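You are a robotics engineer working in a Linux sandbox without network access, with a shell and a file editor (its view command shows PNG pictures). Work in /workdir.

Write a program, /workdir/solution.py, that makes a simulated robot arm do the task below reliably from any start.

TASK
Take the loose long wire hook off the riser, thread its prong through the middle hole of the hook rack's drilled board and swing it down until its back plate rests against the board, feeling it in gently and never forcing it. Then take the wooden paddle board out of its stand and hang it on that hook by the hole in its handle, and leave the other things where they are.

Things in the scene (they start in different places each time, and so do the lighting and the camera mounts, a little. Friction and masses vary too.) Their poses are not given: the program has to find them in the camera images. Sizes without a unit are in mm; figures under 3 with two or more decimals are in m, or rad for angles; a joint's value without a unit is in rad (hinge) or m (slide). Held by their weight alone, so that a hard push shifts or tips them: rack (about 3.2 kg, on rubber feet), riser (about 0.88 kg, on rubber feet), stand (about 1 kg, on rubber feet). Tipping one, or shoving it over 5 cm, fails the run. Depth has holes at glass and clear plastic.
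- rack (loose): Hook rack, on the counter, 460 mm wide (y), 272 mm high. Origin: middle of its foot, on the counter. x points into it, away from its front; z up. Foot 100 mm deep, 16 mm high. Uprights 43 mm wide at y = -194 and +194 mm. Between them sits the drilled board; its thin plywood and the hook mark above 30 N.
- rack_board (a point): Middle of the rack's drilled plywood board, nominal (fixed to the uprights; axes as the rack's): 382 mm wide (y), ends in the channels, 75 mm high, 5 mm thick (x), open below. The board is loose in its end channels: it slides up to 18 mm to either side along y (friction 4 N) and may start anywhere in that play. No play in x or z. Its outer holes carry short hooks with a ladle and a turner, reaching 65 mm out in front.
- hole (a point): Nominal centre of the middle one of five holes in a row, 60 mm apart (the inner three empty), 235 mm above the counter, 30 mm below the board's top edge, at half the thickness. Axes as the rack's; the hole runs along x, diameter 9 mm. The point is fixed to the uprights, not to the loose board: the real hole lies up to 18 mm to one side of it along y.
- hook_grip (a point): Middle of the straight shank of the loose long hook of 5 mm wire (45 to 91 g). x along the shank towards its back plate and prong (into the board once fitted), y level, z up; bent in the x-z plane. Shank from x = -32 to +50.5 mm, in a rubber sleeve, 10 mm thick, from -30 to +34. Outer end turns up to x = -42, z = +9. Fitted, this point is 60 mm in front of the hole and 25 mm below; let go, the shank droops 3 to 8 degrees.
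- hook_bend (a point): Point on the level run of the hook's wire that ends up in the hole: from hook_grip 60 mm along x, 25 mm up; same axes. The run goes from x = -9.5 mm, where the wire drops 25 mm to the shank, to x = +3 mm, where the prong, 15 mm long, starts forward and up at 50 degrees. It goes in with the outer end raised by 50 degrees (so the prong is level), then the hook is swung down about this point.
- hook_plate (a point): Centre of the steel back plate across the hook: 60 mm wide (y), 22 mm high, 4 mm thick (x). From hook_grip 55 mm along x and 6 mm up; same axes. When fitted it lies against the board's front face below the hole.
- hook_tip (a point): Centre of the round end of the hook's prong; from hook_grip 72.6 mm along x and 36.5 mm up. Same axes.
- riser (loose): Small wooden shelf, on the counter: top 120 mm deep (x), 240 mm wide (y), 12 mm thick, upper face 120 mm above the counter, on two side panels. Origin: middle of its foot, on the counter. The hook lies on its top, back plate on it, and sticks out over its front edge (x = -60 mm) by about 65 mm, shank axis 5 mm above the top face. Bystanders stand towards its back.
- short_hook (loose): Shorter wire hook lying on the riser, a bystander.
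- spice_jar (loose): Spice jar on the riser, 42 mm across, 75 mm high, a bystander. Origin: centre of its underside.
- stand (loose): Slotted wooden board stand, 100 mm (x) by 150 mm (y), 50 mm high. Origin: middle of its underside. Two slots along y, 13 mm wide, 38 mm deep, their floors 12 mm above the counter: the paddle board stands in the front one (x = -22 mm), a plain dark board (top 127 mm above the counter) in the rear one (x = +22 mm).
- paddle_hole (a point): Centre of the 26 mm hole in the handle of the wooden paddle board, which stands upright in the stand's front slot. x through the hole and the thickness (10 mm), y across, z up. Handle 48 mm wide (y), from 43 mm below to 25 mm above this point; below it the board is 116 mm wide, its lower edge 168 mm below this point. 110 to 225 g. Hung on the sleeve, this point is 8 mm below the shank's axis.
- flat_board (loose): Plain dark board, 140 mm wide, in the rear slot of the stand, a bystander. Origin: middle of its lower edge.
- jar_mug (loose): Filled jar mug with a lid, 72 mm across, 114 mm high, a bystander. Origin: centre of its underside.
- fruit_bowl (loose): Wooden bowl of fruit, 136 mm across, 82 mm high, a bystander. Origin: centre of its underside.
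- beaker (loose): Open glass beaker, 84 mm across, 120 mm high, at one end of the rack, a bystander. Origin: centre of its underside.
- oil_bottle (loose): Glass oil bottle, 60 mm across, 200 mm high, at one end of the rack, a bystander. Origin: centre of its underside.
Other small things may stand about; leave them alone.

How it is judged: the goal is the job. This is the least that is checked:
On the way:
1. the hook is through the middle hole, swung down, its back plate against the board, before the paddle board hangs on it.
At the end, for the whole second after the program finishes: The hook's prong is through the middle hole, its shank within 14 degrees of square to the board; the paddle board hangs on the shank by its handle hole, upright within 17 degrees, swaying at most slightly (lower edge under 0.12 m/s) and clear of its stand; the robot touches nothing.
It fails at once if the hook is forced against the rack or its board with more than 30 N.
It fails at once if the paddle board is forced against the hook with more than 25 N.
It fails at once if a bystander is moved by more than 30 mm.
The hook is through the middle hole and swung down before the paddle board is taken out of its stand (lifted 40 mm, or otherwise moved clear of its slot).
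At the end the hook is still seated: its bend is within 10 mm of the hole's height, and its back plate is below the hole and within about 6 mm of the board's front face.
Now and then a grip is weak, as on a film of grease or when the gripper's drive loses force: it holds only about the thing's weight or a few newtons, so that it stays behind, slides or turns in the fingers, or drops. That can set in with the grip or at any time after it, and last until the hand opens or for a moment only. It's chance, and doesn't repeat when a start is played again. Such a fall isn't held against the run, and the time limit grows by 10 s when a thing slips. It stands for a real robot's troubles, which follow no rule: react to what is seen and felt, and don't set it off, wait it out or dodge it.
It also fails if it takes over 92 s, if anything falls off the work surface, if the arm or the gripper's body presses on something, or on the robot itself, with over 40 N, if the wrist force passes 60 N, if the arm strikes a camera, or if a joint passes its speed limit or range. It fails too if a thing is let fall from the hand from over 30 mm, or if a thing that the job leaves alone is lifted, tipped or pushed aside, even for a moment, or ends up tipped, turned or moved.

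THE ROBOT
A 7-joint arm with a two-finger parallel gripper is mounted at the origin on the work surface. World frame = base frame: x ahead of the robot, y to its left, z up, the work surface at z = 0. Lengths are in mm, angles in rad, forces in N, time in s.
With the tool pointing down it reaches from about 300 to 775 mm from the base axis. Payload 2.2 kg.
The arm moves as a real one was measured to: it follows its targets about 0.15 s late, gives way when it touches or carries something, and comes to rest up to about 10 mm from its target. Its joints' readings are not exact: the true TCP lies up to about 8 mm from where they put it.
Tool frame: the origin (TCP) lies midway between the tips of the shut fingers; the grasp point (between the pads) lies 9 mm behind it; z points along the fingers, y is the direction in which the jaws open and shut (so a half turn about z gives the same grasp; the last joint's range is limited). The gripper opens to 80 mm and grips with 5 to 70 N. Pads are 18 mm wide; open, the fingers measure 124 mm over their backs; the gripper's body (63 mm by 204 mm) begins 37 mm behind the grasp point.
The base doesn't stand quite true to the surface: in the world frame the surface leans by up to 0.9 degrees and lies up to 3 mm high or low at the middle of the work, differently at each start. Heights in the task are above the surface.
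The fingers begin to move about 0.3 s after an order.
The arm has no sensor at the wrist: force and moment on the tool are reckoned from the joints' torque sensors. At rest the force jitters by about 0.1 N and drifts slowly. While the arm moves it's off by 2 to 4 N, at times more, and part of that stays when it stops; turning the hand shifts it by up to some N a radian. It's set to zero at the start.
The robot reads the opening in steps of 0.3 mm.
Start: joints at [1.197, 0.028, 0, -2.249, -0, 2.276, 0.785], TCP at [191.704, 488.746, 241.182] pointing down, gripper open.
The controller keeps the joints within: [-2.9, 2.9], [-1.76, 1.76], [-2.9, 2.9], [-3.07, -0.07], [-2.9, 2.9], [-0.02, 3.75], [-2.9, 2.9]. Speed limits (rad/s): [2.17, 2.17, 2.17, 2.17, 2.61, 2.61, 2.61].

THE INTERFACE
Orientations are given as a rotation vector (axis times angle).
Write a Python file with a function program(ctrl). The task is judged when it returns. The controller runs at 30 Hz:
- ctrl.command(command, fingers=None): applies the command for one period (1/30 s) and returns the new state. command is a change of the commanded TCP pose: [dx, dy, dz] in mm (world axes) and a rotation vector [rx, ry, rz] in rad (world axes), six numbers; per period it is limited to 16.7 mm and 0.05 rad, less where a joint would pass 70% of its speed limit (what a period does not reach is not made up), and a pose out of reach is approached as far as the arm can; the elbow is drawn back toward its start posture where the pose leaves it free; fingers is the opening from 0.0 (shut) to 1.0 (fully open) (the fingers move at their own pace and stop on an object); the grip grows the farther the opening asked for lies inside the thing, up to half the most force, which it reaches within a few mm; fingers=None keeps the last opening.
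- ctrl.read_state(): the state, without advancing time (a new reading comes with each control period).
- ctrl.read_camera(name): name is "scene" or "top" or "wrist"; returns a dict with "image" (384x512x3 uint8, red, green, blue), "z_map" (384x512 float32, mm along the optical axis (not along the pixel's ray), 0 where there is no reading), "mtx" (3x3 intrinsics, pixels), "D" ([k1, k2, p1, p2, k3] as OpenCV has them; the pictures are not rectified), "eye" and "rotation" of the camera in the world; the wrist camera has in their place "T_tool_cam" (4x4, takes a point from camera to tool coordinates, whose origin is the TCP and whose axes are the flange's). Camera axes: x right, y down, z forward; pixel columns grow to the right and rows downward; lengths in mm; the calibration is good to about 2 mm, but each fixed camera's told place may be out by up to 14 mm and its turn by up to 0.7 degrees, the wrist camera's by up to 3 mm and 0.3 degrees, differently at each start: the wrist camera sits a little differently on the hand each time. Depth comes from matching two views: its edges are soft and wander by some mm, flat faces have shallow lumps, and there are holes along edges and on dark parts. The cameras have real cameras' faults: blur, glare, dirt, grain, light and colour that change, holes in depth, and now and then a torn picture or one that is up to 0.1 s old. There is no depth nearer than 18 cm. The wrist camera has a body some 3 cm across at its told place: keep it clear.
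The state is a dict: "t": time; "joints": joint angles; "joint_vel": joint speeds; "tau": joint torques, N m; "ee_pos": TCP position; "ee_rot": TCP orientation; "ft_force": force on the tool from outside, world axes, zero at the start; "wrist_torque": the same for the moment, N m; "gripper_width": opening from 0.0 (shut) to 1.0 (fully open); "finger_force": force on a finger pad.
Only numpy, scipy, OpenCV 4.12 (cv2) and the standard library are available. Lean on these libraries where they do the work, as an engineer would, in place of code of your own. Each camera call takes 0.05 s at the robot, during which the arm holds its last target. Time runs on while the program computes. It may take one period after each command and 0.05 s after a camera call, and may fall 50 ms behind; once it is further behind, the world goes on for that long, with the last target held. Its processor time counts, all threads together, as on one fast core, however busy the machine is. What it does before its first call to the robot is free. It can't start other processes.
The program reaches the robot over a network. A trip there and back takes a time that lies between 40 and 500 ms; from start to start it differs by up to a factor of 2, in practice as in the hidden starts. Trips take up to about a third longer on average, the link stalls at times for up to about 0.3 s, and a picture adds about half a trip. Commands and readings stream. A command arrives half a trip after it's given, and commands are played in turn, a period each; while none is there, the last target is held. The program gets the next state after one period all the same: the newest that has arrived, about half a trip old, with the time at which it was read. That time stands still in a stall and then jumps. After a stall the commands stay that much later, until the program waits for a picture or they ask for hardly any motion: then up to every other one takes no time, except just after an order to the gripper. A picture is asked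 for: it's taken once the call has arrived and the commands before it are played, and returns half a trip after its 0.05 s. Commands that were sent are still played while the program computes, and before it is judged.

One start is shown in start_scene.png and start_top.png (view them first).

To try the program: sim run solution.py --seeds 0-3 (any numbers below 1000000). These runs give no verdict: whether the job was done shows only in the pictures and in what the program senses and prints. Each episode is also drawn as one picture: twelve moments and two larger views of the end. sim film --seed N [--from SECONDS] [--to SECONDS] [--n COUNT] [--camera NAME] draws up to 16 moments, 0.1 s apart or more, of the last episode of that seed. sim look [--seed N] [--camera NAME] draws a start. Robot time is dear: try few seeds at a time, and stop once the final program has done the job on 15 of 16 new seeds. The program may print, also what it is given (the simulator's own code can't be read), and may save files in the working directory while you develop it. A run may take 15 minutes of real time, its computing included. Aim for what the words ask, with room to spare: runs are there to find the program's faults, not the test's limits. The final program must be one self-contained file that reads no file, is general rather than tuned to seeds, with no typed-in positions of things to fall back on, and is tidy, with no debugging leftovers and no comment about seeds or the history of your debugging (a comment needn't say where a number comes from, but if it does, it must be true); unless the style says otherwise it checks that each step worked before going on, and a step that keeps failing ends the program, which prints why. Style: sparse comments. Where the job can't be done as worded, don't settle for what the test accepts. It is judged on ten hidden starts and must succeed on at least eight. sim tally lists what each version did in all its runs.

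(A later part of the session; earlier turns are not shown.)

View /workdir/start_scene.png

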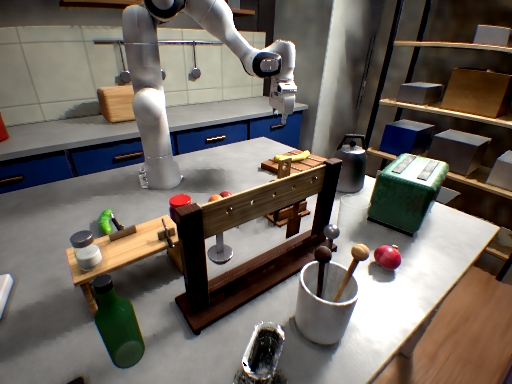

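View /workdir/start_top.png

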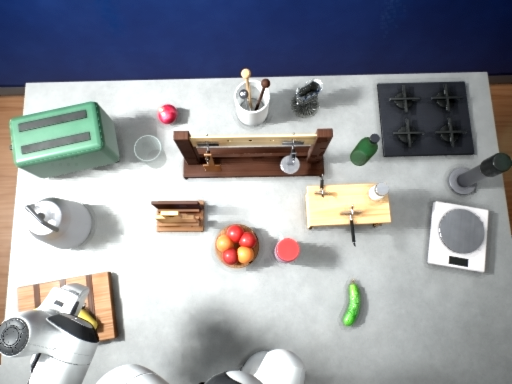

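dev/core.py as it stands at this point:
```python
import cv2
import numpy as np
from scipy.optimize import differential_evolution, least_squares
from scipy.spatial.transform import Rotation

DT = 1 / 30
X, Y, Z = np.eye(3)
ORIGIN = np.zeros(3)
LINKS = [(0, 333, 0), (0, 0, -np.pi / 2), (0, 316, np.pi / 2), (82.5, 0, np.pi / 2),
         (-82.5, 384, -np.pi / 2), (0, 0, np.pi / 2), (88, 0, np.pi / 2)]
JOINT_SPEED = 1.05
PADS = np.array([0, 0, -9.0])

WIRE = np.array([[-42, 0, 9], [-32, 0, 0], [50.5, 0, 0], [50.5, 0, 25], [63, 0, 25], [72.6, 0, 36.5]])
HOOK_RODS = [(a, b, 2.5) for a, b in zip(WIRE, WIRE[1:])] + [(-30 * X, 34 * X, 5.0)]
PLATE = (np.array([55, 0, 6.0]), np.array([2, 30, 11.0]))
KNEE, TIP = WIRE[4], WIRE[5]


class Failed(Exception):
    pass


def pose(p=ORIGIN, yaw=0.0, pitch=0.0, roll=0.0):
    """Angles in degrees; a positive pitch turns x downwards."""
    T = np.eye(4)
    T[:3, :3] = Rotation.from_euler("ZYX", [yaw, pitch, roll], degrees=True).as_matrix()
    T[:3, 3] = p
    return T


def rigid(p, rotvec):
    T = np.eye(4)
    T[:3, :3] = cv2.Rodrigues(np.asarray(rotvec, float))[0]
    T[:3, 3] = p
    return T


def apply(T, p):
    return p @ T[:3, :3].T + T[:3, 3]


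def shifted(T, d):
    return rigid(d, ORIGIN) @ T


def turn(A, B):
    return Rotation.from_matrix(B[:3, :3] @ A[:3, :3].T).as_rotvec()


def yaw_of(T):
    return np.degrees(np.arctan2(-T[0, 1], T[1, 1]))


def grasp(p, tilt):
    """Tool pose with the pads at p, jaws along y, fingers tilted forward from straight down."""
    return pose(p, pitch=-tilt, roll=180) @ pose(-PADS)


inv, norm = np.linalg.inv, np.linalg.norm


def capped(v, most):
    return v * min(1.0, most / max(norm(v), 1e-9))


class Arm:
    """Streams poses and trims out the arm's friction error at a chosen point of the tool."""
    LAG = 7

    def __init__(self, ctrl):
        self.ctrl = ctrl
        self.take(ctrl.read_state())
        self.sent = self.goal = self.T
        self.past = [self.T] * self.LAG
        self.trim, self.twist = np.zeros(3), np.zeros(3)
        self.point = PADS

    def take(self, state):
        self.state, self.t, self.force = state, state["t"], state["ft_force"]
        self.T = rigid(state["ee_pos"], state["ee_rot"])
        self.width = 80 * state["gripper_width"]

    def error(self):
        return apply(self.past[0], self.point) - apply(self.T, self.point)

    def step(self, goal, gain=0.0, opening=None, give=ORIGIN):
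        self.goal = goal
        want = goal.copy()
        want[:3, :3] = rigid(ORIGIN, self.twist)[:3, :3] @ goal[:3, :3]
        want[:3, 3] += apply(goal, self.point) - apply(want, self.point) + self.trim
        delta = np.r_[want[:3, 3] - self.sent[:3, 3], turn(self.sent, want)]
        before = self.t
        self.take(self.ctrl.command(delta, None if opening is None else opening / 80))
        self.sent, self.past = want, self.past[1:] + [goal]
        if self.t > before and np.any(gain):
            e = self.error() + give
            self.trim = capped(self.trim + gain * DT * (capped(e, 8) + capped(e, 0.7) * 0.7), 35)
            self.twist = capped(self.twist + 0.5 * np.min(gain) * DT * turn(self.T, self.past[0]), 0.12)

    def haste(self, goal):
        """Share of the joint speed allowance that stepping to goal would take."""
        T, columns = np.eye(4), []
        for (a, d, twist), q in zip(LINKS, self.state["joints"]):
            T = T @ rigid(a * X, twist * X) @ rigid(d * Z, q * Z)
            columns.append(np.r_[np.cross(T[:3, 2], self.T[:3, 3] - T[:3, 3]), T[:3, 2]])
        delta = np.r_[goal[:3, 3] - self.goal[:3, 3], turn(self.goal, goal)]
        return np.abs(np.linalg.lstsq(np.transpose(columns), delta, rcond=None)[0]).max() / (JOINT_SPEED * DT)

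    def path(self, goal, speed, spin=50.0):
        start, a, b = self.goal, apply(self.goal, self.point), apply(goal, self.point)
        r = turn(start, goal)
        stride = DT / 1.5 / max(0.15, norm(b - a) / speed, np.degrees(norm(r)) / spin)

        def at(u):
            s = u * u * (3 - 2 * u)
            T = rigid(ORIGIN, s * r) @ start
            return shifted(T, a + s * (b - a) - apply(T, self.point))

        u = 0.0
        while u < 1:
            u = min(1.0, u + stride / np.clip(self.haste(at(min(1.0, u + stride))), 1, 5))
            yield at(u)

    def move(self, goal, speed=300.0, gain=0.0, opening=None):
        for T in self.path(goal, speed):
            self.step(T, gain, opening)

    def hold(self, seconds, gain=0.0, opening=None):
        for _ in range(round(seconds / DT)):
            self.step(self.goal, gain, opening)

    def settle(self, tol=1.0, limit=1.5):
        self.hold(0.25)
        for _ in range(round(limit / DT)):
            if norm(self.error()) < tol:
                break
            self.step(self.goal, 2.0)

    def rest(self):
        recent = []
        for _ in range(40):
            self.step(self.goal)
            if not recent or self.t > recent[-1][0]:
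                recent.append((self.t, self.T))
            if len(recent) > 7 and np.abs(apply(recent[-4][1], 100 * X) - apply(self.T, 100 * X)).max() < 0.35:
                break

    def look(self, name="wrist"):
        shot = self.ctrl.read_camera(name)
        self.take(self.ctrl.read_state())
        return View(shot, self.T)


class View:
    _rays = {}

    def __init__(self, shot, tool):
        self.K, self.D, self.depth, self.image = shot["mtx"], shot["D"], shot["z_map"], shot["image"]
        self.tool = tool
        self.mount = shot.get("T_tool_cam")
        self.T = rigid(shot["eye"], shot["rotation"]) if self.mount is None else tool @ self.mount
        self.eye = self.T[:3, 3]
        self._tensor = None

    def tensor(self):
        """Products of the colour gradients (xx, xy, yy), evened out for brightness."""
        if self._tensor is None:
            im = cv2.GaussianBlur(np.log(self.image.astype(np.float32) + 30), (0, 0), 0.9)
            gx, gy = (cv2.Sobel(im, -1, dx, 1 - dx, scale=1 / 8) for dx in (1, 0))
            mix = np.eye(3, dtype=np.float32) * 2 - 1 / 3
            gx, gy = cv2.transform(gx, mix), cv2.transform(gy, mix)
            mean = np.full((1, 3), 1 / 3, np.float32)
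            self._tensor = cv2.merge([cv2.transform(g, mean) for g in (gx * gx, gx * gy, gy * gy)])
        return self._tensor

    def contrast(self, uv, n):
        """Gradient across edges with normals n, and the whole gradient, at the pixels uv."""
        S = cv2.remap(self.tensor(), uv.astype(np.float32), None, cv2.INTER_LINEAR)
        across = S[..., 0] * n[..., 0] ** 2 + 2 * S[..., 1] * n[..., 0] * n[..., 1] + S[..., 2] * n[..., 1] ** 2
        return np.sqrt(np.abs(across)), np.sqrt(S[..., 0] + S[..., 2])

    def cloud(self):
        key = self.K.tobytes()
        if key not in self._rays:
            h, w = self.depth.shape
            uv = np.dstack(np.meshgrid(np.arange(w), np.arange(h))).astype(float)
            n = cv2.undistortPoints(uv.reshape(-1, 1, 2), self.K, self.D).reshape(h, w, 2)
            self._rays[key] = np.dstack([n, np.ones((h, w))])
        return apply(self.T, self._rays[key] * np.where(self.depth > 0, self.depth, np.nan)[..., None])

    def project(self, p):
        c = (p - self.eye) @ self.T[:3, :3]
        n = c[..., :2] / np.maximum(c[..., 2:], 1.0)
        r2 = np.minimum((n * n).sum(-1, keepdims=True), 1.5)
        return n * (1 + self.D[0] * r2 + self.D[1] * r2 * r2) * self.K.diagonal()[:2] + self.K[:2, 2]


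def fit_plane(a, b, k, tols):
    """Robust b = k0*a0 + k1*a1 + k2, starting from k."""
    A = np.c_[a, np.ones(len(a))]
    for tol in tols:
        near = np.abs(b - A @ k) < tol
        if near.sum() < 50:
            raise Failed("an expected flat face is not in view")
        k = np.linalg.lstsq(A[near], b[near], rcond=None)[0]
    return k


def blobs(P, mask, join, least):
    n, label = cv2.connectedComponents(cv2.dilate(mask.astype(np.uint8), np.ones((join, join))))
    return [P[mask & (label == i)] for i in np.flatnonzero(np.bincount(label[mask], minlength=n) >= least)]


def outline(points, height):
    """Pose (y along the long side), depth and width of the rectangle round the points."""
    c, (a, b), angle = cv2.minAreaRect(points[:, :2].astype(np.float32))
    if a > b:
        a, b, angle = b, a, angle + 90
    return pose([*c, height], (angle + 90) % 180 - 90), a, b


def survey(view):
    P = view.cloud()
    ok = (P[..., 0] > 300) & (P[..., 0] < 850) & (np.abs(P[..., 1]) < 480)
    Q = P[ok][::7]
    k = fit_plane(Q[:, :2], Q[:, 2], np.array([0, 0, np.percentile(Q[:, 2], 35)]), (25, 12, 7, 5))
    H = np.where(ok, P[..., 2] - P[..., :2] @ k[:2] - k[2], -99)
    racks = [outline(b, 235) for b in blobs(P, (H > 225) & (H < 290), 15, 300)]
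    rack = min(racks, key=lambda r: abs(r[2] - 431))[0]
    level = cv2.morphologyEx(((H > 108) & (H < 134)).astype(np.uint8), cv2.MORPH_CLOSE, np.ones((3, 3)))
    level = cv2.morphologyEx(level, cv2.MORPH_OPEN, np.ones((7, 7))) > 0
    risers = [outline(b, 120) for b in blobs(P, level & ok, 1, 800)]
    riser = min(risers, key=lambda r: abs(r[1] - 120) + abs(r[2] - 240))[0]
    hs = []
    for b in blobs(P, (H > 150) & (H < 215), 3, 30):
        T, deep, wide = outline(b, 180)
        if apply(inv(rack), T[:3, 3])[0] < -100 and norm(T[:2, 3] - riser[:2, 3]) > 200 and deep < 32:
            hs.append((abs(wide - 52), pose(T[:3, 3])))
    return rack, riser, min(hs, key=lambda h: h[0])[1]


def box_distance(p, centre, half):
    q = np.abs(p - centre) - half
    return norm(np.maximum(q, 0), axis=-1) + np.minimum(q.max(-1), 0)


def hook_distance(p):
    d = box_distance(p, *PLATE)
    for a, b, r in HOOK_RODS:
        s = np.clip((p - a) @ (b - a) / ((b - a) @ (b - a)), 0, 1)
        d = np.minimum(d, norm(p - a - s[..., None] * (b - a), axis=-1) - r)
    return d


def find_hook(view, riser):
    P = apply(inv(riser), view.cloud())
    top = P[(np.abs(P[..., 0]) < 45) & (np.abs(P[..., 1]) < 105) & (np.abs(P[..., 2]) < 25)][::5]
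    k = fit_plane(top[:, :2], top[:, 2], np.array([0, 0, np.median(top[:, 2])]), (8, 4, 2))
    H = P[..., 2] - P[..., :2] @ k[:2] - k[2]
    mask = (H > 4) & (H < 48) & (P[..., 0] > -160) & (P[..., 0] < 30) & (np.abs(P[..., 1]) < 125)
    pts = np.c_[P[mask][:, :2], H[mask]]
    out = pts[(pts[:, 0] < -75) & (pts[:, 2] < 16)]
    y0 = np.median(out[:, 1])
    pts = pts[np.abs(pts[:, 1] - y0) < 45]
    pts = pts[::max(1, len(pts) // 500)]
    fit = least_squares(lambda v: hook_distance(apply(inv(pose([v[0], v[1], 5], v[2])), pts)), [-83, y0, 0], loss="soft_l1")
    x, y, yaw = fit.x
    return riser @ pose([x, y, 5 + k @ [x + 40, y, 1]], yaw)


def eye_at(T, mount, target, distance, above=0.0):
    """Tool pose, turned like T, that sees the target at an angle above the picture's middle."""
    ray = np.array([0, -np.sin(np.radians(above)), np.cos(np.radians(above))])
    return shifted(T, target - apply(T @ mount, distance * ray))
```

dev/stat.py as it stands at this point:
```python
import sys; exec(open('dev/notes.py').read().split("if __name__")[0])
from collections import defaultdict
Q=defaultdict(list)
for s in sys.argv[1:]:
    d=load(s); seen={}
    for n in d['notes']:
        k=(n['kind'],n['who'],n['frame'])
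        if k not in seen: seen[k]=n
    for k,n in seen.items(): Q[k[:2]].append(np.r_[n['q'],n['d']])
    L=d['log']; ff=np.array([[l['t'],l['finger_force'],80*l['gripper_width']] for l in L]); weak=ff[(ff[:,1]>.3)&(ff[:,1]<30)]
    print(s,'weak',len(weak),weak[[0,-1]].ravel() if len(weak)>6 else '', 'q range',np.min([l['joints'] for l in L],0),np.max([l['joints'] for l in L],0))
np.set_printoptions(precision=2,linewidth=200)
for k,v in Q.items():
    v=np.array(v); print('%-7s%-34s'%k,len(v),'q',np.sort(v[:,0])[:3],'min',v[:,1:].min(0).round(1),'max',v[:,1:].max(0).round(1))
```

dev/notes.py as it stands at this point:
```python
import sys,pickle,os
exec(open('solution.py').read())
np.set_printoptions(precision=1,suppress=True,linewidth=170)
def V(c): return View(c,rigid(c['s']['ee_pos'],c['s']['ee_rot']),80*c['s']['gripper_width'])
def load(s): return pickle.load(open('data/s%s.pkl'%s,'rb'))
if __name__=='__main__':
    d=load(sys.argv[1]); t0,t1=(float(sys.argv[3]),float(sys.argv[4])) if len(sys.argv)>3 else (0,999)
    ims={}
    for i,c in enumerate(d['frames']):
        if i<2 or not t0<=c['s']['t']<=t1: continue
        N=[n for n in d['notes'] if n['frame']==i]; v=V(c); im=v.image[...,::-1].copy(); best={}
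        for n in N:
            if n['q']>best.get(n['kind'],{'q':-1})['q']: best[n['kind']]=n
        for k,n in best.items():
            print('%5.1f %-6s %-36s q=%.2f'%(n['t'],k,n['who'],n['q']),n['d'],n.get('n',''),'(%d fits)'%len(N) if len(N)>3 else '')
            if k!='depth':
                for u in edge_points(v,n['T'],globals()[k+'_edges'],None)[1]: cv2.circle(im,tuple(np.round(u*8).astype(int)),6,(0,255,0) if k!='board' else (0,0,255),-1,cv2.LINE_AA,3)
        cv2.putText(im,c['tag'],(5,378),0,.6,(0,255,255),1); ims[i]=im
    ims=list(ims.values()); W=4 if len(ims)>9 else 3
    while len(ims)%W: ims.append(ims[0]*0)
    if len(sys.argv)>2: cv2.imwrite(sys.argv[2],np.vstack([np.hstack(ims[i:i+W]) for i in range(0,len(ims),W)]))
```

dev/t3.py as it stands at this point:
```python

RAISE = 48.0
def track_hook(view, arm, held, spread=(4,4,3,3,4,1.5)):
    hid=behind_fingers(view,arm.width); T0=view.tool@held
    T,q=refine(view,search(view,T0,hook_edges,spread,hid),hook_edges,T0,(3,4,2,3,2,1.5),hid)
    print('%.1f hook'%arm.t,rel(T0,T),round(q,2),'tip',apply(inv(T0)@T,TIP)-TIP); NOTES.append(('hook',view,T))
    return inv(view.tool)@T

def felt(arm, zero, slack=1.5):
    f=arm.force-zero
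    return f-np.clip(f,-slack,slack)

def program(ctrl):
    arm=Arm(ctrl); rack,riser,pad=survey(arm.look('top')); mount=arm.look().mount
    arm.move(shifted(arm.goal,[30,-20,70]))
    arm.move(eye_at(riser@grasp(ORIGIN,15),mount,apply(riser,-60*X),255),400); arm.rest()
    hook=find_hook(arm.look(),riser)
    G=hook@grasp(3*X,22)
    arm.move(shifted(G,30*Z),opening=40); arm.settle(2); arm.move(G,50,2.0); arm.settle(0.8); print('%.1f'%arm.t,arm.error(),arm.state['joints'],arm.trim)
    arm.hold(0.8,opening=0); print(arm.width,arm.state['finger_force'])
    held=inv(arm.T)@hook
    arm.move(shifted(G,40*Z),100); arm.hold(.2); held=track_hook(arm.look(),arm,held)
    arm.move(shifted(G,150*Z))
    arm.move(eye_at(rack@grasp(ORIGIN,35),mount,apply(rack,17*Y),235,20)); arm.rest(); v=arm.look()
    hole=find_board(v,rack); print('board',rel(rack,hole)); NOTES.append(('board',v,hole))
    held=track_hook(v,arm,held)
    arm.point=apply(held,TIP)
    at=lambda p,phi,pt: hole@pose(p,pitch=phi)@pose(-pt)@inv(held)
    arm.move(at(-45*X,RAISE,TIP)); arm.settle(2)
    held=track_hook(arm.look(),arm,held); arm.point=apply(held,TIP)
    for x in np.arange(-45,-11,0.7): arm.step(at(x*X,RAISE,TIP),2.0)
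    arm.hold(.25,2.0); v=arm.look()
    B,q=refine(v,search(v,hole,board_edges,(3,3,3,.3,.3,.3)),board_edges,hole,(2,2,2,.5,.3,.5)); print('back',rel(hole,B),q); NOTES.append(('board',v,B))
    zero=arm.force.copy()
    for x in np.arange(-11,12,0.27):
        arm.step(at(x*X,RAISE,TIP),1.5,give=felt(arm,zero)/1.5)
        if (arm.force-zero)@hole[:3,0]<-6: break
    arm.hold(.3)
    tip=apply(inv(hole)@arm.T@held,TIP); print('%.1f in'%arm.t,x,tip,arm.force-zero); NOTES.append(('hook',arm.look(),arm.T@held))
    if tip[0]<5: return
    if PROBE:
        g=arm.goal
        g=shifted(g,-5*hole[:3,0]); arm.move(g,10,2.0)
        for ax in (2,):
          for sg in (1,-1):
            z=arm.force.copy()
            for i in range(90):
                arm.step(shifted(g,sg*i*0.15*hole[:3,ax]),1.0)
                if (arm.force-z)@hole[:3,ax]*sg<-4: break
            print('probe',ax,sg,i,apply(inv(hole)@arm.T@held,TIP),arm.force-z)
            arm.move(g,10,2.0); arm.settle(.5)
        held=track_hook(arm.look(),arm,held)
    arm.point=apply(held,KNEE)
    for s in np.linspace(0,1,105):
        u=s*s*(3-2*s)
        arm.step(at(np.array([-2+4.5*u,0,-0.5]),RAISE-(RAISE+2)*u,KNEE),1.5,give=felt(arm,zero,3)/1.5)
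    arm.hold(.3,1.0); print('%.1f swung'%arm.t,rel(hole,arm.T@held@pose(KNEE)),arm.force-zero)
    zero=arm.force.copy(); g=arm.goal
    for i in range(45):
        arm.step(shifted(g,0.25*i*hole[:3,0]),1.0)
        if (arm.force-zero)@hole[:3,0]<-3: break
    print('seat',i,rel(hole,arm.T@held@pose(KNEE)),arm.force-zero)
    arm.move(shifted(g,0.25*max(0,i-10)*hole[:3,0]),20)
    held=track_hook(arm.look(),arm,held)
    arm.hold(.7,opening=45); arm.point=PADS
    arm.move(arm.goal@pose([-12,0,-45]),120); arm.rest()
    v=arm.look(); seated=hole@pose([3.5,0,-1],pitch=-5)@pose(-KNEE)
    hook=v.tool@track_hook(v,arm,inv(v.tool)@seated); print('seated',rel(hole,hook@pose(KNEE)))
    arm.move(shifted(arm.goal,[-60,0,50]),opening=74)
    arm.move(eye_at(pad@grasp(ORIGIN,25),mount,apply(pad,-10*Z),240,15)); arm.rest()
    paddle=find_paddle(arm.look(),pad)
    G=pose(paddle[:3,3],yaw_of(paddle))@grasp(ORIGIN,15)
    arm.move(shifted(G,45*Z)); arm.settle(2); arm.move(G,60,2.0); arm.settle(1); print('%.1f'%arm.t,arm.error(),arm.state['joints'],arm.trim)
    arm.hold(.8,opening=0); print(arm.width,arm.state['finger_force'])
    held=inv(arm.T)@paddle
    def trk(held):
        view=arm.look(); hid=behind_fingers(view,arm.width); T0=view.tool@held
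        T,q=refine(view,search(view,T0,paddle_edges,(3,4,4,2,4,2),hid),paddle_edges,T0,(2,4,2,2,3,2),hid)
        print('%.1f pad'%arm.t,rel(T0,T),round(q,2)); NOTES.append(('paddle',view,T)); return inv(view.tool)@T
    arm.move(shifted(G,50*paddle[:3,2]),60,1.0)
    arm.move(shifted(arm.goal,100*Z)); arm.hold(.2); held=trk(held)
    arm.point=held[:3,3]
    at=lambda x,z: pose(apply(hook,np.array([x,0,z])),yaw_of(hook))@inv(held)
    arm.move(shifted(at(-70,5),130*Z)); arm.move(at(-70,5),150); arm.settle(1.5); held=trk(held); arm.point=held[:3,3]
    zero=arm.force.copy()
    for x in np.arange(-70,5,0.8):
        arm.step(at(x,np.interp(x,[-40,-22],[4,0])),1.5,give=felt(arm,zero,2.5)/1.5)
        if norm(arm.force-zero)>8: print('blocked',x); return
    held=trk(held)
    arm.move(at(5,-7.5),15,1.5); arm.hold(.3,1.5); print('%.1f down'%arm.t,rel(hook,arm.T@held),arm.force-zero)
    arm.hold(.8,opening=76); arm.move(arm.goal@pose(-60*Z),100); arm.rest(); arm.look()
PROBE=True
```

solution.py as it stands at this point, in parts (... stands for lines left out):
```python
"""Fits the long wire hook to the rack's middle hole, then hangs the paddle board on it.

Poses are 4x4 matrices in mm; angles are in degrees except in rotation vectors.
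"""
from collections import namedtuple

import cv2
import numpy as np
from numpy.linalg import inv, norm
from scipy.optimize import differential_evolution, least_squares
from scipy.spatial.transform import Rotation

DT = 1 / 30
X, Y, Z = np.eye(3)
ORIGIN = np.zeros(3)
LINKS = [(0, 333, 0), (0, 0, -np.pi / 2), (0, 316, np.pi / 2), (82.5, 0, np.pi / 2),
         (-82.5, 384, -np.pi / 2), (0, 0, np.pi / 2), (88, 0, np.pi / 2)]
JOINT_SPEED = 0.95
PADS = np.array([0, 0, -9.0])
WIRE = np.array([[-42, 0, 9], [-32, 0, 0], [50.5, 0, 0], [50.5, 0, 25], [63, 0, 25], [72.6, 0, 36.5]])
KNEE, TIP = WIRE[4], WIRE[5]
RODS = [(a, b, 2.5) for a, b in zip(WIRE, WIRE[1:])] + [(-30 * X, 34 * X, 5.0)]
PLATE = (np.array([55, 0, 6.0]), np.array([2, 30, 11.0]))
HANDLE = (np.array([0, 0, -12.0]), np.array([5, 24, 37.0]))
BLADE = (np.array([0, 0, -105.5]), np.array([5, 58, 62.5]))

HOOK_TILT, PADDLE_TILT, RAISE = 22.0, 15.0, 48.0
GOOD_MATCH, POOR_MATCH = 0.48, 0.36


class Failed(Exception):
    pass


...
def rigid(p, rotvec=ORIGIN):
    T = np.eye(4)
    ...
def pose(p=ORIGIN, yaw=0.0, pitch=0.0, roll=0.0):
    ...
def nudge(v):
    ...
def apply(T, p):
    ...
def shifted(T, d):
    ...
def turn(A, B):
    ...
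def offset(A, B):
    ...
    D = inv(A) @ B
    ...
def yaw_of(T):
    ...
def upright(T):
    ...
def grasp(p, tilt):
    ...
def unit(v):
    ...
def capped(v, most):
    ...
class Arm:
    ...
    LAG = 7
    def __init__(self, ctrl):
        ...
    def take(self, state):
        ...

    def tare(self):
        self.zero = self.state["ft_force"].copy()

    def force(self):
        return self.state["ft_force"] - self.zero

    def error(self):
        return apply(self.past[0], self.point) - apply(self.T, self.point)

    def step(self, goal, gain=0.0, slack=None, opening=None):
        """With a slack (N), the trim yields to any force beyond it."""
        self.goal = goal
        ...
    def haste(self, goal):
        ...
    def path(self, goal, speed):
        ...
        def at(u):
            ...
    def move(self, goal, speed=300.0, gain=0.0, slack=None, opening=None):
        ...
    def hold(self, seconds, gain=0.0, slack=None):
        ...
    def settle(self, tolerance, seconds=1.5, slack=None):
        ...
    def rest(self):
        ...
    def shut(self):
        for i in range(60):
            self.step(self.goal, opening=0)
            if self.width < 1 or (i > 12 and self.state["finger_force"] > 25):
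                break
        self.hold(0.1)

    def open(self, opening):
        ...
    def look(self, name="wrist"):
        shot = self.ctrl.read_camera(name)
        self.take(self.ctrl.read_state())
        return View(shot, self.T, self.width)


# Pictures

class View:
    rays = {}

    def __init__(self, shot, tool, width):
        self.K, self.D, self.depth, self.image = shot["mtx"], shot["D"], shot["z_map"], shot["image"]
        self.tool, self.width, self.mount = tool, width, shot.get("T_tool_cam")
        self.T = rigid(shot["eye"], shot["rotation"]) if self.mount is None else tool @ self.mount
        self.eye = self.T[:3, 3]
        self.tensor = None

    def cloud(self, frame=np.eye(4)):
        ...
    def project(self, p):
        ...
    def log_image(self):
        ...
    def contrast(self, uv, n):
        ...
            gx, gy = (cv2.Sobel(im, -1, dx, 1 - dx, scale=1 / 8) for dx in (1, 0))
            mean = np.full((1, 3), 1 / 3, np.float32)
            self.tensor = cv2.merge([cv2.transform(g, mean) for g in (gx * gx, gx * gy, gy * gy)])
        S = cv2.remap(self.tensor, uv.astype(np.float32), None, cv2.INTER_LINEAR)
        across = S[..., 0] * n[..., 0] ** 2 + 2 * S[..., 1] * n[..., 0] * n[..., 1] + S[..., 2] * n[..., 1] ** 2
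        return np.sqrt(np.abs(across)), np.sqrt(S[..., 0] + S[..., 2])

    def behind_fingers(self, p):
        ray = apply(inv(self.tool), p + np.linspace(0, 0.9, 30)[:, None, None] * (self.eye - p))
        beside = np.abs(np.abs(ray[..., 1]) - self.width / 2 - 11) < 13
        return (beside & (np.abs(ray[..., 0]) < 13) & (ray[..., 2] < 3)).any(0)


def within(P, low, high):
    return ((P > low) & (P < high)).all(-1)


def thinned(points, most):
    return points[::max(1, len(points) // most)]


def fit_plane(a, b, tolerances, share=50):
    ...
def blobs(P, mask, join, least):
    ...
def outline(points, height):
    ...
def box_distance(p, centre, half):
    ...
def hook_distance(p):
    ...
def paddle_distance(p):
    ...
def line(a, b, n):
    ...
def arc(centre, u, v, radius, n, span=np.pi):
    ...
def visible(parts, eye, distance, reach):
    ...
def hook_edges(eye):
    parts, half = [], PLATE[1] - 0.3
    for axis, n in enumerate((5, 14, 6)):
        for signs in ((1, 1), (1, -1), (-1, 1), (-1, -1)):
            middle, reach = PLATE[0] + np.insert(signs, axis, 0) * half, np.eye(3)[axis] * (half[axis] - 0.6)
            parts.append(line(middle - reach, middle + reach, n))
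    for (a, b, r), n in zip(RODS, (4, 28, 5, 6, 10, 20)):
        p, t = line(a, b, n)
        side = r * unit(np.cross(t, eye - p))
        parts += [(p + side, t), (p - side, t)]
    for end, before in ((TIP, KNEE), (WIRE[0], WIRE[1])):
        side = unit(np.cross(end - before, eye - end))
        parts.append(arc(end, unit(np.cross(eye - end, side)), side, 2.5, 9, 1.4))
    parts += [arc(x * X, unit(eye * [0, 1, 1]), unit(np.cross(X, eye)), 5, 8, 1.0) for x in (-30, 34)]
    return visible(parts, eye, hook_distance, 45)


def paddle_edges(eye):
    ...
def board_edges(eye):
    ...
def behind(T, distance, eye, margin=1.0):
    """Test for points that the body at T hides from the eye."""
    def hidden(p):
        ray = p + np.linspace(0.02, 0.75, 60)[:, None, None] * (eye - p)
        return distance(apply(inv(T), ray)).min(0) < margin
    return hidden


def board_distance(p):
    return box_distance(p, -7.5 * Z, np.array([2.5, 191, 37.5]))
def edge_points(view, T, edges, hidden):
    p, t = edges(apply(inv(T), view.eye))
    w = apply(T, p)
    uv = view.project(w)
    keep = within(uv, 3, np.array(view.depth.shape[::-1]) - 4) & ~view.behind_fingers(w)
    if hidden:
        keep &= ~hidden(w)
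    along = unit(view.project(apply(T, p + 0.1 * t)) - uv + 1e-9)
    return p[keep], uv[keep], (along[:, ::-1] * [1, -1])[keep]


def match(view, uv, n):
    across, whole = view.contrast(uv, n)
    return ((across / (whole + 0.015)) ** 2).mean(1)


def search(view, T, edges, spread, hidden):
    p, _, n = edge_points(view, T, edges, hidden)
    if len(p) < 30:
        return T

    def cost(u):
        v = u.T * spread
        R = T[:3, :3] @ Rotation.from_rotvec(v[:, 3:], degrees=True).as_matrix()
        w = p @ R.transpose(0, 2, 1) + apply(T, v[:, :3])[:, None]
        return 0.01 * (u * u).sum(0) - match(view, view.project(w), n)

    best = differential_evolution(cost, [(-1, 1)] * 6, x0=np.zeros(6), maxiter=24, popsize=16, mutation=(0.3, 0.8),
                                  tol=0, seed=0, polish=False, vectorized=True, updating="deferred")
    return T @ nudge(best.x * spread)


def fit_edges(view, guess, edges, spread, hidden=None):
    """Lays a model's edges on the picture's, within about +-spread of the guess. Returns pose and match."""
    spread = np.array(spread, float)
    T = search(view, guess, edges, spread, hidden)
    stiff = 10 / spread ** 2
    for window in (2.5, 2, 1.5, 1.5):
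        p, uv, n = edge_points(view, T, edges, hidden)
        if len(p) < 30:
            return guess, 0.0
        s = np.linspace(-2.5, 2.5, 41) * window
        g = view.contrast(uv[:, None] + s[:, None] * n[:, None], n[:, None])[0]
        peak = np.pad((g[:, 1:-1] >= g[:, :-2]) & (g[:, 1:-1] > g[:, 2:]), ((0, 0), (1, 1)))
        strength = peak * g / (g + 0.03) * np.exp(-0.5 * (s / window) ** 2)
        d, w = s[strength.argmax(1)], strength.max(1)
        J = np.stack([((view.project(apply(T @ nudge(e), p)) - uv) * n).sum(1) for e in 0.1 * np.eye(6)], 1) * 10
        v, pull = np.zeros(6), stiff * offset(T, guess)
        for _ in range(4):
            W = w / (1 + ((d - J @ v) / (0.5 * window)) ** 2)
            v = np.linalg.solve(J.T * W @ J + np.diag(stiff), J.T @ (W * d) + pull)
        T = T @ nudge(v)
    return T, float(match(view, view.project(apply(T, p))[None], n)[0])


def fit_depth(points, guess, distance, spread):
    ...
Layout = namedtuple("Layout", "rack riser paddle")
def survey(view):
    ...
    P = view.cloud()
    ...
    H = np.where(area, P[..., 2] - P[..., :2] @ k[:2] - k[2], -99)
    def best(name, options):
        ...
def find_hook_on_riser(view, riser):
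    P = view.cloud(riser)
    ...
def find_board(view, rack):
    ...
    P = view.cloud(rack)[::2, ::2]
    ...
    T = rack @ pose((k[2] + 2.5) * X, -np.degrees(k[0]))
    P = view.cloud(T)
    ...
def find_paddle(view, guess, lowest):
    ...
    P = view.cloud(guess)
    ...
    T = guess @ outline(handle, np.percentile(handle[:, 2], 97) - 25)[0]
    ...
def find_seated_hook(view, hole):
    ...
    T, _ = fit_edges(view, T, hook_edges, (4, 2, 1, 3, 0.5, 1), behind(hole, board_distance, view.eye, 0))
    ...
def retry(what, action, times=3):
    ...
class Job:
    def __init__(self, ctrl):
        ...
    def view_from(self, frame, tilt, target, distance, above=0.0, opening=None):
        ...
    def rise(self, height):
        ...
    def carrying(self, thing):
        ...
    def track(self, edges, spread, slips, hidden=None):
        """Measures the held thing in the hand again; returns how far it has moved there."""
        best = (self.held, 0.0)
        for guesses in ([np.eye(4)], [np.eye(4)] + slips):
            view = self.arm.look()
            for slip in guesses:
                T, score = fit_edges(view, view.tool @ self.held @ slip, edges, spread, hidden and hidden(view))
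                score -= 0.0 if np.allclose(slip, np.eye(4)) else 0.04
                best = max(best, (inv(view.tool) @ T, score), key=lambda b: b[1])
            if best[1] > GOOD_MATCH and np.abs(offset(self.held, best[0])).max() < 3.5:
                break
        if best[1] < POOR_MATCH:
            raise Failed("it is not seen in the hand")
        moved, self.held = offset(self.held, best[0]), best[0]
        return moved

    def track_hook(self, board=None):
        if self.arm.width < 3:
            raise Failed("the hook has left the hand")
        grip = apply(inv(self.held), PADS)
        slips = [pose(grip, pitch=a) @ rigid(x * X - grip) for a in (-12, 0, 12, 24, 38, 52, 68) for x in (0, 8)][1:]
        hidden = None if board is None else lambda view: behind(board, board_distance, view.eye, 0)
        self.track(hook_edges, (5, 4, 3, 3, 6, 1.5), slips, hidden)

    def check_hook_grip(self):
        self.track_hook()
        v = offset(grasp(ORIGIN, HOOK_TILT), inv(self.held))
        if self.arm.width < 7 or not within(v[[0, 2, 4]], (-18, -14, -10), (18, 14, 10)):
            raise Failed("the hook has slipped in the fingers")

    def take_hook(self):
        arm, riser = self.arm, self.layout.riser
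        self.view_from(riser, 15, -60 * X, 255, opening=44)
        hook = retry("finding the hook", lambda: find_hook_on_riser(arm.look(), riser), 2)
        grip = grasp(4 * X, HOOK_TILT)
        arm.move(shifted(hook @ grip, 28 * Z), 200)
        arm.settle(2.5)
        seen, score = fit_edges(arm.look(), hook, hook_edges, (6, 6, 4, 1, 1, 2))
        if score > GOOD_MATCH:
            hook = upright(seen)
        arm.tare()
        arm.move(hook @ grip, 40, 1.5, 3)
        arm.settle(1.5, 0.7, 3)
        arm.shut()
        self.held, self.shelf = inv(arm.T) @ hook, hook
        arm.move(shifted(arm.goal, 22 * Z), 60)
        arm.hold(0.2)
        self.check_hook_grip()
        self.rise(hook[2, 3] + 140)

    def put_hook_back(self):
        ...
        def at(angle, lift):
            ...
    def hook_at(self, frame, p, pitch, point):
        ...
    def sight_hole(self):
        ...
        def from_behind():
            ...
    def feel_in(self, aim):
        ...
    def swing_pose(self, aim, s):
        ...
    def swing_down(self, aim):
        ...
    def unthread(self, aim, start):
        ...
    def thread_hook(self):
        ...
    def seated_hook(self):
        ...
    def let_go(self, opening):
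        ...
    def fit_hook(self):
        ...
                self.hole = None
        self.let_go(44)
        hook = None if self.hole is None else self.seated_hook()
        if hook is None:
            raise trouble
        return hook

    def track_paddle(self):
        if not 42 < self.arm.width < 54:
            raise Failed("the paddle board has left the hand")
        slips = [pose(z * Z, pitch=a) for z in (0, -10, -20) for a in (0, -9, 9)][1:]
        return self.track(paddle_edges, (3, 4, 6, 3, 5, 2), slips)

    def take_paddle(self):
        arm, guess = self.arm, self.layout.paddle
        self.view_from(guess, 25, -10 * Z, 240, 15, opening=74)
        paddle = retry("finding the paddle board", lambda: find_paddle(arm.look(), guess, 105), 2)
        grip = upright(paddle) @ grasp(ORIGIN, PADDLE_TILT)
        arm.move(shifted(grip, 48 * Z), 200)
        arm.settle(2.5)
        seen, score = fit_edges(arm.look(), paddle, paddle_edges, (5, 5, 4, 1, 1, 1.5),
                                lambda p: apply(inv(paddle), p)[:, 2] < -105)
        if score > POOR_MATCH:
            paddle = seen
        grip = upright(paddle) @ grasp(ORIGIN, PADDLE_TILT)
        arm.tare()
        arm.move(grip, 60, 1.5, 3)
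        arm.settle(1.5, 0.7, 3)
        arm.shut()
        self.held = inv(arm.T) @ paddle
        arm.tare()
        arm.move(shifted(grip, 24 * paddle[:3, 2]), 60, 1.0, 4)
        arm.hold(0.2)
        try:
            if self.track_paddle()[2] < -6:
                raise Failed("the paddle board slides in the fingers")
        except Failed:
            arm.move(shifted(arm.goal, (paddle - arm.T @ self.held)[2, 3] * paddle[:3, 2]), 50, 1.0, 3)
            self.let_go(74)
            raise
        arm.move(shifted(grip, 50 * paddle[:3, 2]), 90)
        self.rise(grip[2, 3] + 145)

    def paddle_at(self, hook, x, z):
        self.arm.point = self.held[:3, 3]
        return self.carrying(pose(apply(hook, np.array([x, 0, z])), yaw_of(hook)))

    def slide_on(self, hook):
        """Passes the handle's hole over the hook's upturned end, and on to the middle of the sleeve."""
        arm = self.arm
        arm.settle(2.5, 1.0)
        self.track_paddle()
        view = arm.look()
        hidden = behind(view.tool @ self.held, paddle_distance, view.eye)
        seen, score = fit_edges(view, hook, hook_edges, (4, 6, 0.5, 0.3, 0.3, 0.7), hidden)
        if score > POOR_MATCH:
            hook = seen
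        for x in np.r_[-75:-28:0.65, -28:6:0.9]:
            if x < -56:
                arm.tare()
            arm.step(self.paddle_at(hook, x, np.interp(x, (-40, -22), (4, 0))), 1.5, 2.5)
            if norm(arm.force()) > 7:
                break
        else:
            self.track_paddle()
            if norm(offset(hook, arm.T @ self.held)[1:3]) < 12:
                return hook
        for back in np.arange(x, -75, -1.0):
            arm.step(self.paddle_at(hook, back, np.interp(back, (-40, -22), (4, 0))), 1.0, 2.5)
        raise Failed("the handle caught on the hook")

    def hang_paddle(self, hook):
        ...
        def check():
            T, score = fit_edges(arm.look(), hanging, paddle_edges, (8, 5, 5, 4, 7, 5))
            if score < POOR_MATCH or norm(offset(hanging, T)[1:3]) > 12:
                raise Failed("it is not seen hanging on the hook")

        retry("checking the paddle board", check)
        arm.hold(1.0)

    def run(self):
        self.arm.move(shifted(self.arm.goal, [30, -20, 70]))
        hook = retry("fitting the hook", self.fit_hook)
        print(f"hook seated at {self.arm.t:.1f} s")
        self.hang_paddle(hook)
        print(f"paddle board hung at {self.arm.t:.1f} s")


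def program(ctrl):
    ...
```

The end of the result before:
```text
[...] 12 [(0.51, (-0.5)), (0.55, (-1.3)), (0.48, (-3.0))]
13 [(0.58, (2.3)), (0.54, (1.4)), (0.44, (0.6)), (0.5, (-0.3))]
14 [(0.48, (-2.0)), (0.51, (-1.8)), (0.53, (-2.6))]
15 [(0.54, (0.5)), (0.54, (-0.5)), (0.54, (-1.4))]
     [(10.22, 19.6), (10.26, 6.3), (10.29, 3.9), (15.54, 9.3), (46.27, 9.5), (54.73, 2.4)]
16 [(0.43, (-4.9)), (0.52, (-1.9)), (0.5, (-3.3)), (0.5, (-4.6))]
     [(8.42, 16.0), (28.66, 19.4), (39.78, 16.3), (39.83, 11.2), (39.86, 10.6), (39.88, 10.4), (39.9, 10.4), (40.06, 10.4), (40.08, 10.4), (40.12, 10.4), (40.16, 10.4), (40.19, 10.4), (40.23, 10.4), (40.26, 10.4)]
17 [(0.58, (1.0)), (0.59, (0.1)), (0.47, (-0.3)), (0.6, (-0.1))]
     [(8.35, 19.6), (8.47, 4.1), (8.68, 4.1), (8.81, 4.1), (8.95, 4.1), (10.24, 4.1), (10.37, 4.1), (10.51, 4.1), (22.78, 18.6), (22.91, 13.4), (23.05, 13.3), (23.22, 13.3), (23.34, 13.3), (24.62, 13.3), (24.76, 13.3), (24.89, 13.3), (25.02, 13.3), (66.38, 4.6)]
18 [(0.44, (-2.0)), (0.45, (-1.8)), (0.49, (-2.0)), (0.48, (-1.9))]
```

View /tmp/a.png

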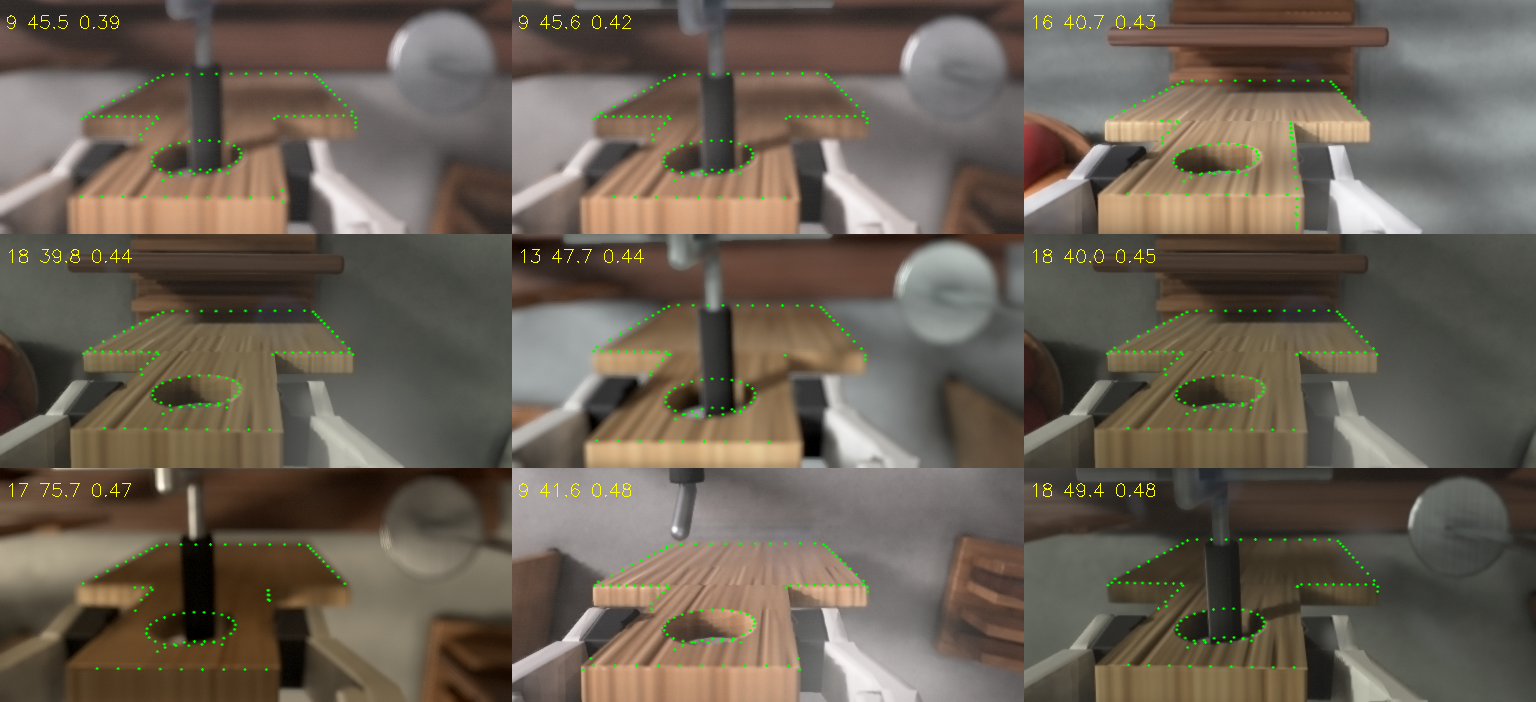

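```bash
cd /workdir; mv dev/stat.py dev/stats_.py; python3 - <<'E'
s=open('solution.py').read()
s=s.replace(""" - 4) & ~view.behind_fingers(w)
""",""" - 4)
""")
a=s.index("\n    def behind_fingers"); b=s.index("\n\ndef within")
s=s[:a]+s[b:]
s=s.replace("""def __init__(self, shot, tool, width):""","def __init__(self, shot, tool):").replace("self.tool, self.width, self.mount = tool, width, shot","self.tool, self.mount = tool, shot").replace("View(shot, self.T, self.width)","View(shot, self.T)")
s=s.replace("zip(RODS, (4, 28, 5, 6, 10, 20))","zip(RODS, (4, 28, 5, 6, 10, 20))")
s=s.replace("""        hidden = None if board is None else lambda view: behind(board, board_distance, view.eye, 0)
        self.track(hook_edges, (5, 4, 3, 3, 6, 1.5), slips, hidden)
""","""
        def hidden(p):
            eye = apply(self.arm.T, self.mount[:3, 3])
            by_fingers = behind(self.arm.T, lambda q: box_distance(q, *FINGERS), eye)(p)
            return by_fingers if board is None else by_fingers | behind(board, board_distance, eye, 0)(p)

        self.track(hook_edges, (5, 4, 3, 3, 6, 1.5), slips, hidden)
""")
s=s.replace("spread, hidden and hidden(view))","spread, hidden)")
s=s.replace("\nWIRE = ","FINGERS = (np.array([0, 0, -20.0]), np.array([11, 25, 21.0]))\n\nWIRE = ")
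s=s.replace("np.linspace(0.02, 0.75, 60)","np.linspace(0.0, 0.75, 60)")
open('solution.py','w').write(s)
s=open('dev/notes.py').read().replace(",80*c['s']['gripper_width'])",")"); open('dev/notes.py','w').write(s)
E
cat > dev/re.txt <<'E'
import sys; exec(open('dev/notes.py').read().split("if __name__")[0])
for s in range(3,19):
    d=load(s); seen={}; out=[]
    for n in d['notes']:
        if n['who'].startswith('track_paddle') and n['frame'] not in seen:
            seen[n['frame']]=1; v=V(d['frames'][n['frame']]); T,q=fit_edges(v,n['guess'],paddle_edges,(3,4,6,3,5,2))
            T2,q2=fit_edges(v,n['guess']@pose([4,0,-16],pitch=9),paddle_edges,(3,4,6,3,5,2))
            out.append('%.2f(%.2f) z%5.1f'%(q,q2,offset(v.tool@inv(grasp(ORIGIN,15)),T)[2]))
    print(s,' | '.join(out))
E
python3 dev/re.txt
```

```text
3 0.63(0.37) z  1.0 | 0.61(0.36) z  1.1 | 0.56(0.31) z  1.0
4 0.61(0.40) z  1.7 | 0.60(0.29) z  1.5 | 0.56(0.32) z  1.3
5 0.52(0.31) z  2.0 | 0.49(0.28) z  1.9 | 0.50(0.29) z  2.4
6 0.56(0.32) z  0.9 | 0.60(0.33) z  1.2 | 0.56(0.34) z  1.0
7 0.60(0.35) z  0.6 | 0.64(0.41) z  0.3 | 0.61(0.34) z  1.0
8 0.59(0.38) z -6.2 | 0.59(0.38) z -6.1 | 0.60(0.34) z -5.8 | 0.63(0.33) z -6.3
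9 0.53(0.40) z  1.1 | 0.53(0.32) z  2.0 | 0.39(0.24) z  0.6 | 0.44(0.26) z  2.5
10 0.61(0.44) z  1.1 | 0.66(0.35) z  2.3 | 0.62(0.32) z  2.2
11 0.59(0.37) z  0.7 | 0.64(0.42) z -3.0 | 0.63(0.43) z -3.1 | 0.60(0.35) z -3.5
12 0.52(0.36) z  1.3 | 0.56(0.35) z  1.2 | 0.52(0.35) z  1.1
13 0.59(0.39) z -0.2 | 0.59(0.34) z  1.4 | 0.44(0.25) z  2.1 | 0.49(0.28) z  1.6
14 0.54(0.36) z  0.6 | 0.56(0.32) z -1.1 | 0.52(0.29) z -1.6
15 0.52(0.34) z  0.2 | 0.56(0.36) z  0.2 | 0.57(0.31) z  1.1
16 0.54(0.36) z -2.6 | 0.55(0.38) z -3.2 | 0.56(0.36) z -3.7 | 0.52(0.35) z -3.8
17 0.56(0.35) z  0.9 | 0.60(0.33) z  1.2 | 0.49(0.32) z  1.1 | 0.57(0.35) z  0.8
18 0.47(0.34) z -1.5 | 0.48(0.35) z -0.8 | 0.52(0.33) z  0.2 | 0.52(0.30) z -0.3
```

```bash
cd /workdir; python3 - <<'E'
s=open('solution.py').read()
s=s.replace("GOOD_MATCH, POOR_MATCH = 0.48, 0.36","PADDLE_GRIP = np.array([0, 0, -4.0])\nGOOD_MATCH, POOR_MATCH = 0.47, 0.33")
s=s.replace("""    def error(self):""","""    def firm(self):
        return self.state["finger_force"] > 25

    def error(self):""")
s=s.replace("""(i > 12 and self.state["finger_force"] > 25)""","""(i > 12 and self.firm())""").replace("""        for i in range(60):
            self.step(self.goal, opening=0)""","""        for i in range(45):
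            self.step(self.goal, opening=0)""")
s=s.replace("""            raise Failed("the hook has slipped in the fingers")
""","""            raise Failed("the hook has slipped in the fingers")
        if not self.arm.firm():
            raise Failed("the grip on the hook is weak")
""")
s=s.replace("self.rise(hook[2, 3] + 140)","self.rise(hook[2, 3] + 160)")
s=s.replace("grasp(ORIGIN, PADDLE_TILT)","grasp(PADDLE_GRIP, PADDLE_TILT)")
s=s.replace("""            if self.track_paddle()[2] < -6:
                raise Failed("the paddle board slides in the fingers")
""","""            self.track_paddle()
            if self.paddle_slipping():
                raise Failed("the paddle board slides in the fingers")
""")
s=s.replace("""        return self.track(paddle_edges, (3, 4, 6, 3, 5, 2), slips)
""","""        self.track(paddle_edges, (3, 4, 6, 3, 5, 2), slips)

    def paddle_slipping(self):
        v = offset(inv(grasp(PADDLE_GRIP, PADDLE_TILT)), self.held)
        return not self.arm.firm() or v[2] < -10 or abs(v[4]) > 9
""")
s=s.replace('''"""Measures the held thing in the hand again; returns how far it has moved there."""''','''"""Measures the held thing in the hand again, trying the possible slips if it seems to have moved."""''')
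s=s.replace("        moved, self.held = offset(self.held, best[0]), best[0]\n        return moved\n","        self.held = best[0]\n")
a=s.index("    def slide_on(self"); b=s.index("    def run(self")
s=s[:a]+'''    def regrip_paddle(self, hook):
        """Stands the paddle board on the counter, between the fingers, and takes it anew."""
        arm = self.arm
        standing = pose([*apply(hook, -88 * X)[:2], self.hole[2, 3] - 235 + 168], yaw_of(hook))
        arm.move(self.carrying(shifted(standing, 10 * Z)), 100, 1.5)
        arm.hold(0.25, 1.5)
        arm.tare()
        for z in np.arange(10, -10, -0.6):
            arm.step(self.carrying(shifted(standing, z * Z)), 1.5, 2)
            if arm.force()[2] > 3.5:
                break
        arm.hold(0.2, 1.5, 2)
        self.track_paddle()
        paddle = arm.T @ self.held
        arm.open(60)
        arm.move(upright(paddle) @ grasp(PADDLE_GRIP, PADDLE_TILT), 100)
        arm.shut()
        self.held = inv(arm.T) @ paddle
        arm.move(shifted(arm.goal, 15 * Z), 100)
        arm.move(self.paddle_at(hook, -75, 4), 100)
        arm.settle(2.5, 1.0)
        self.track_paddle()

    def slide_on(self, hook):
        """Passes the handle's hole over the hook's upturned end, and on to the middle of the sleeve."""
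        arm = self.arm
        self.track_paddle()
        if self.paddle_slipping():
            print("the paddle board slips; taking it anew")
            self.regrip_paddle(hook)
        arm.move(self.paddle_at(hook, -75, 4), 60)
        arm.settle(2.5, 1.0)
        view = arm.look()
        hidden = behind(view.tool @ self.held, paddle_distance, view.eye)
        seen, score = fit_edges(view, hook, hook_edges, (4, 8, 0.5, 0.3, 0.3, 0.7), hidden)
        if score > GOOD_MATCH:
            hook = seen

        def along(x):
            return self.paddle_at(hook, x, np.interp(x, (-40, -22), (4, 0)))

        for x in np.r_[-75:-28:0.65, -28:6:0.9]:
            if x < -56:
                arm.tare()
            arm.step(along(x), 1.5, 2.5)
            if norm(arm.force()) > 7 or (x < -50 and not arm.firm()):
                break
        way_back = [along(back) for back in np.arange(x, -75, -1.0)]
        arm.hold(0.2, 1.0, 2.5)
        with suppress(Failed):
            self.track_paddle()
        at = offset(hook, arm.T @ self.held)
        if at[0] > -22 and norm(at[1:3]) < 14:
            arm.move(shifted(arm.goal, min(0, -7.5 - at[2]) * Z), 15, 1.5, 2.5)
            arm.hold(0.35, 1.5, 2.5)
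            return pose(apply(hook, np.array([at[0], 0, -8])), yaw_of(hook))
        for T in way_back:
            arm.step(T, 1.0, 2.5)
        raise Failed("the handle did not pass over the hook")

    def hang_paddle(self, hook):
        arm = self.arm
        retry("taking the paddle board", self.take_paddle, 4)
        arm.move(shifted(self.paddle_at(hook, -75, 4), 135 * Z))
        arm.move(self.paddle_at(hook, -75, 4), 170)
        arm.hold(0.2)
        hanging = retry("sliding the handle on", lambda: self.slide_on(hook), 4)
        self.let_go(76)
        arm.rest()

        def check():
            T, score = fit_edges(arm.look(), hanging, paddle_edges, (8, 5, 5, 4, 7, 5))
            if score < POOR_MATCH or norm(offset(hanging, T)[1:3]) > 12:
                raise Failed("it is not seen hanging on the hook")

        retry("checking the paddle board", check)
        arm.hold(1.0)

'''+s[b:]
s=s.replace("from collections import namedtuple\n","from collections import namedtuple\nfrom contextlib import suppress\n")
s=s.replace('''retry("fitting the hook", self.fit_hook)''','''retry("fitting the hook", self.fit_hook, 4)''')
open('solution.py','w').write(s)
E
cat > dev/sab.py <<'E'

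_S={}
def SABOTAGE(r,who,fingers):
    a=r.arm
    if 'mode' not in _S:
        _S['mode']=MODES[int(r.frames[0]['eye'][0]*1e4)%len(MODES)] if len(MODES)>1 else MODES[0]; print('MODE',_S['mode']); _S['ev']=[dict(m=m) for m in _S['mode']]
    if fingers is not None: _S['want']=fingers
    for e in _S['ev']:
        name,delay,dur,opening=e['m']
        if 't0' not in e and name in _caller(3) and a.firm(): e['t0']=r.t+delay; e['w']=a.width
        if 't0' in e and not e.get('done') and r.t>=e['t0']:
            if r.t>e['t0']+dur or _S['want']>0: e['done']=1; print('sabotage',name,'%.1f..%.1f'%(e['t0'],r.t)); return _S['want']
            return (e['w']+opening)/80
    return fingers
E
cat > dev/sab.sh <<'E'
#!/bin/bash
# seed, mode
cd /workdir; (cat solution.py dev/wrap.py dev/sab.py; echo "MODES=[[$2]]") > dev/x$1.py; sim run dev/x$1.py --seeds $1 | awk '/^seed [0-9]+:/{s=$2; sub(":","",s)} /LOG/{system("mv "$2" data/s"s".pkl"); next} /printed:|^1 run/{next} {sub(/peaks.*limit\): /,""); print}' > /tmp/o$1.txt; rm dev/x$1.py
E
chmod +x dev/sab.sh
dev/sab.sh 20 "('sight_hole',0.4,0.1,1.2)" & dev/sab.sh 21 "('sight_hole',0.3,0.5,14)" & dev/sab.sh 22 "('hang_paddle',2.9,0.034,0.9)" & dev/sab.sh 23 "('hang_paddle',3.2,0.6,10)" & wait; cat /tmp/o2[0-3].txt
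```

```text
seed 20: ran (22.42 s, 0.31 s of it while the program computed)
  {'wrist_N': 3.1, 'joint_speed': 0.4}
    MODE [('sight_hole', 0.4, 0.1, 1.2)]
    sabotage sight_hole 10.5..10.6
    fitting the hook: the hook has left the hand; trying again
    finding the hook: the hook is not on the riser; trying again
    fitting the hook: finding the hook: the hook is not on the riser; trying again
    finding the hook: the hook is not on the riser; trying again
    fitting the hook: finding the hook: the hook is not on the riser; trying again
    finding the hook: the hook is not on the riser; trying again
    stopped: fitting the hook: finding the hook: the hook is not on the riser
seed 20 drawn, picture: /workdir/pics/film_34_20.png
seed 21: ran (23.13 s, 0.24 s of it while the program computed)
  {'wrist_N': 3.06, 'joint_speed': 0.62}
    MODE [('sight_hole', 0.3, 0.5, 14)]
    sabotage sight_hole 10.8..11.3
    fitting the hook: the hook has left the hand; trying again
    finding the hook: the hook is not on the riser; trying again
    fitting the hook: finding the hook: the hook is not on the riser; trying again
    finding the hook: the hook is not on the riser; trying again
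    fitting the hook: finding the hook: the hook is not on the riser; trying again
    finding the hook: the hook is not on the riser; trying again
    stopped: fitting the hook: finding the hook: the hook is not on the riser
seed 21 drawn, picture: /workdir/pics/film_33_21.png
seed 22: ran (54.89 s, 0.78 s of it while the program computed)
  {'wrist_N': 6.51, 'joint_speed': 0.49}
    MODE [('hang_paddle', 2.9, 0.034, 0.9)]
    hook seated at 31.9 s
    sabotage hang_paddle 41.4..41.5
    paddle board hung at 53.5 s
seed 22 drawn, picture: /workdir/pics/film_35_22.png
seed 23: ran (45.24 s, 1.13 s of it while the program computed)
  {'wrist_N': 5.26, 'joint_speed': 0.47}
    MODE [('hang_paddle', 3.2, 0.6, 10)]
    hook seated at 30.9 s
    sabotage hang_paddle 41.4..42.1
    sliding the handle on: the paddle board has left the hand; trying again
    sliding the handle on: the paddle board has left the hand; trying again
    sliding the handle on: the paddle board has left the hand; trying again
    stopped: sliding the handle on: the paddle board has left the hand
seed 23 drawn, picture: /workdir/pics/film_36_23.png
```

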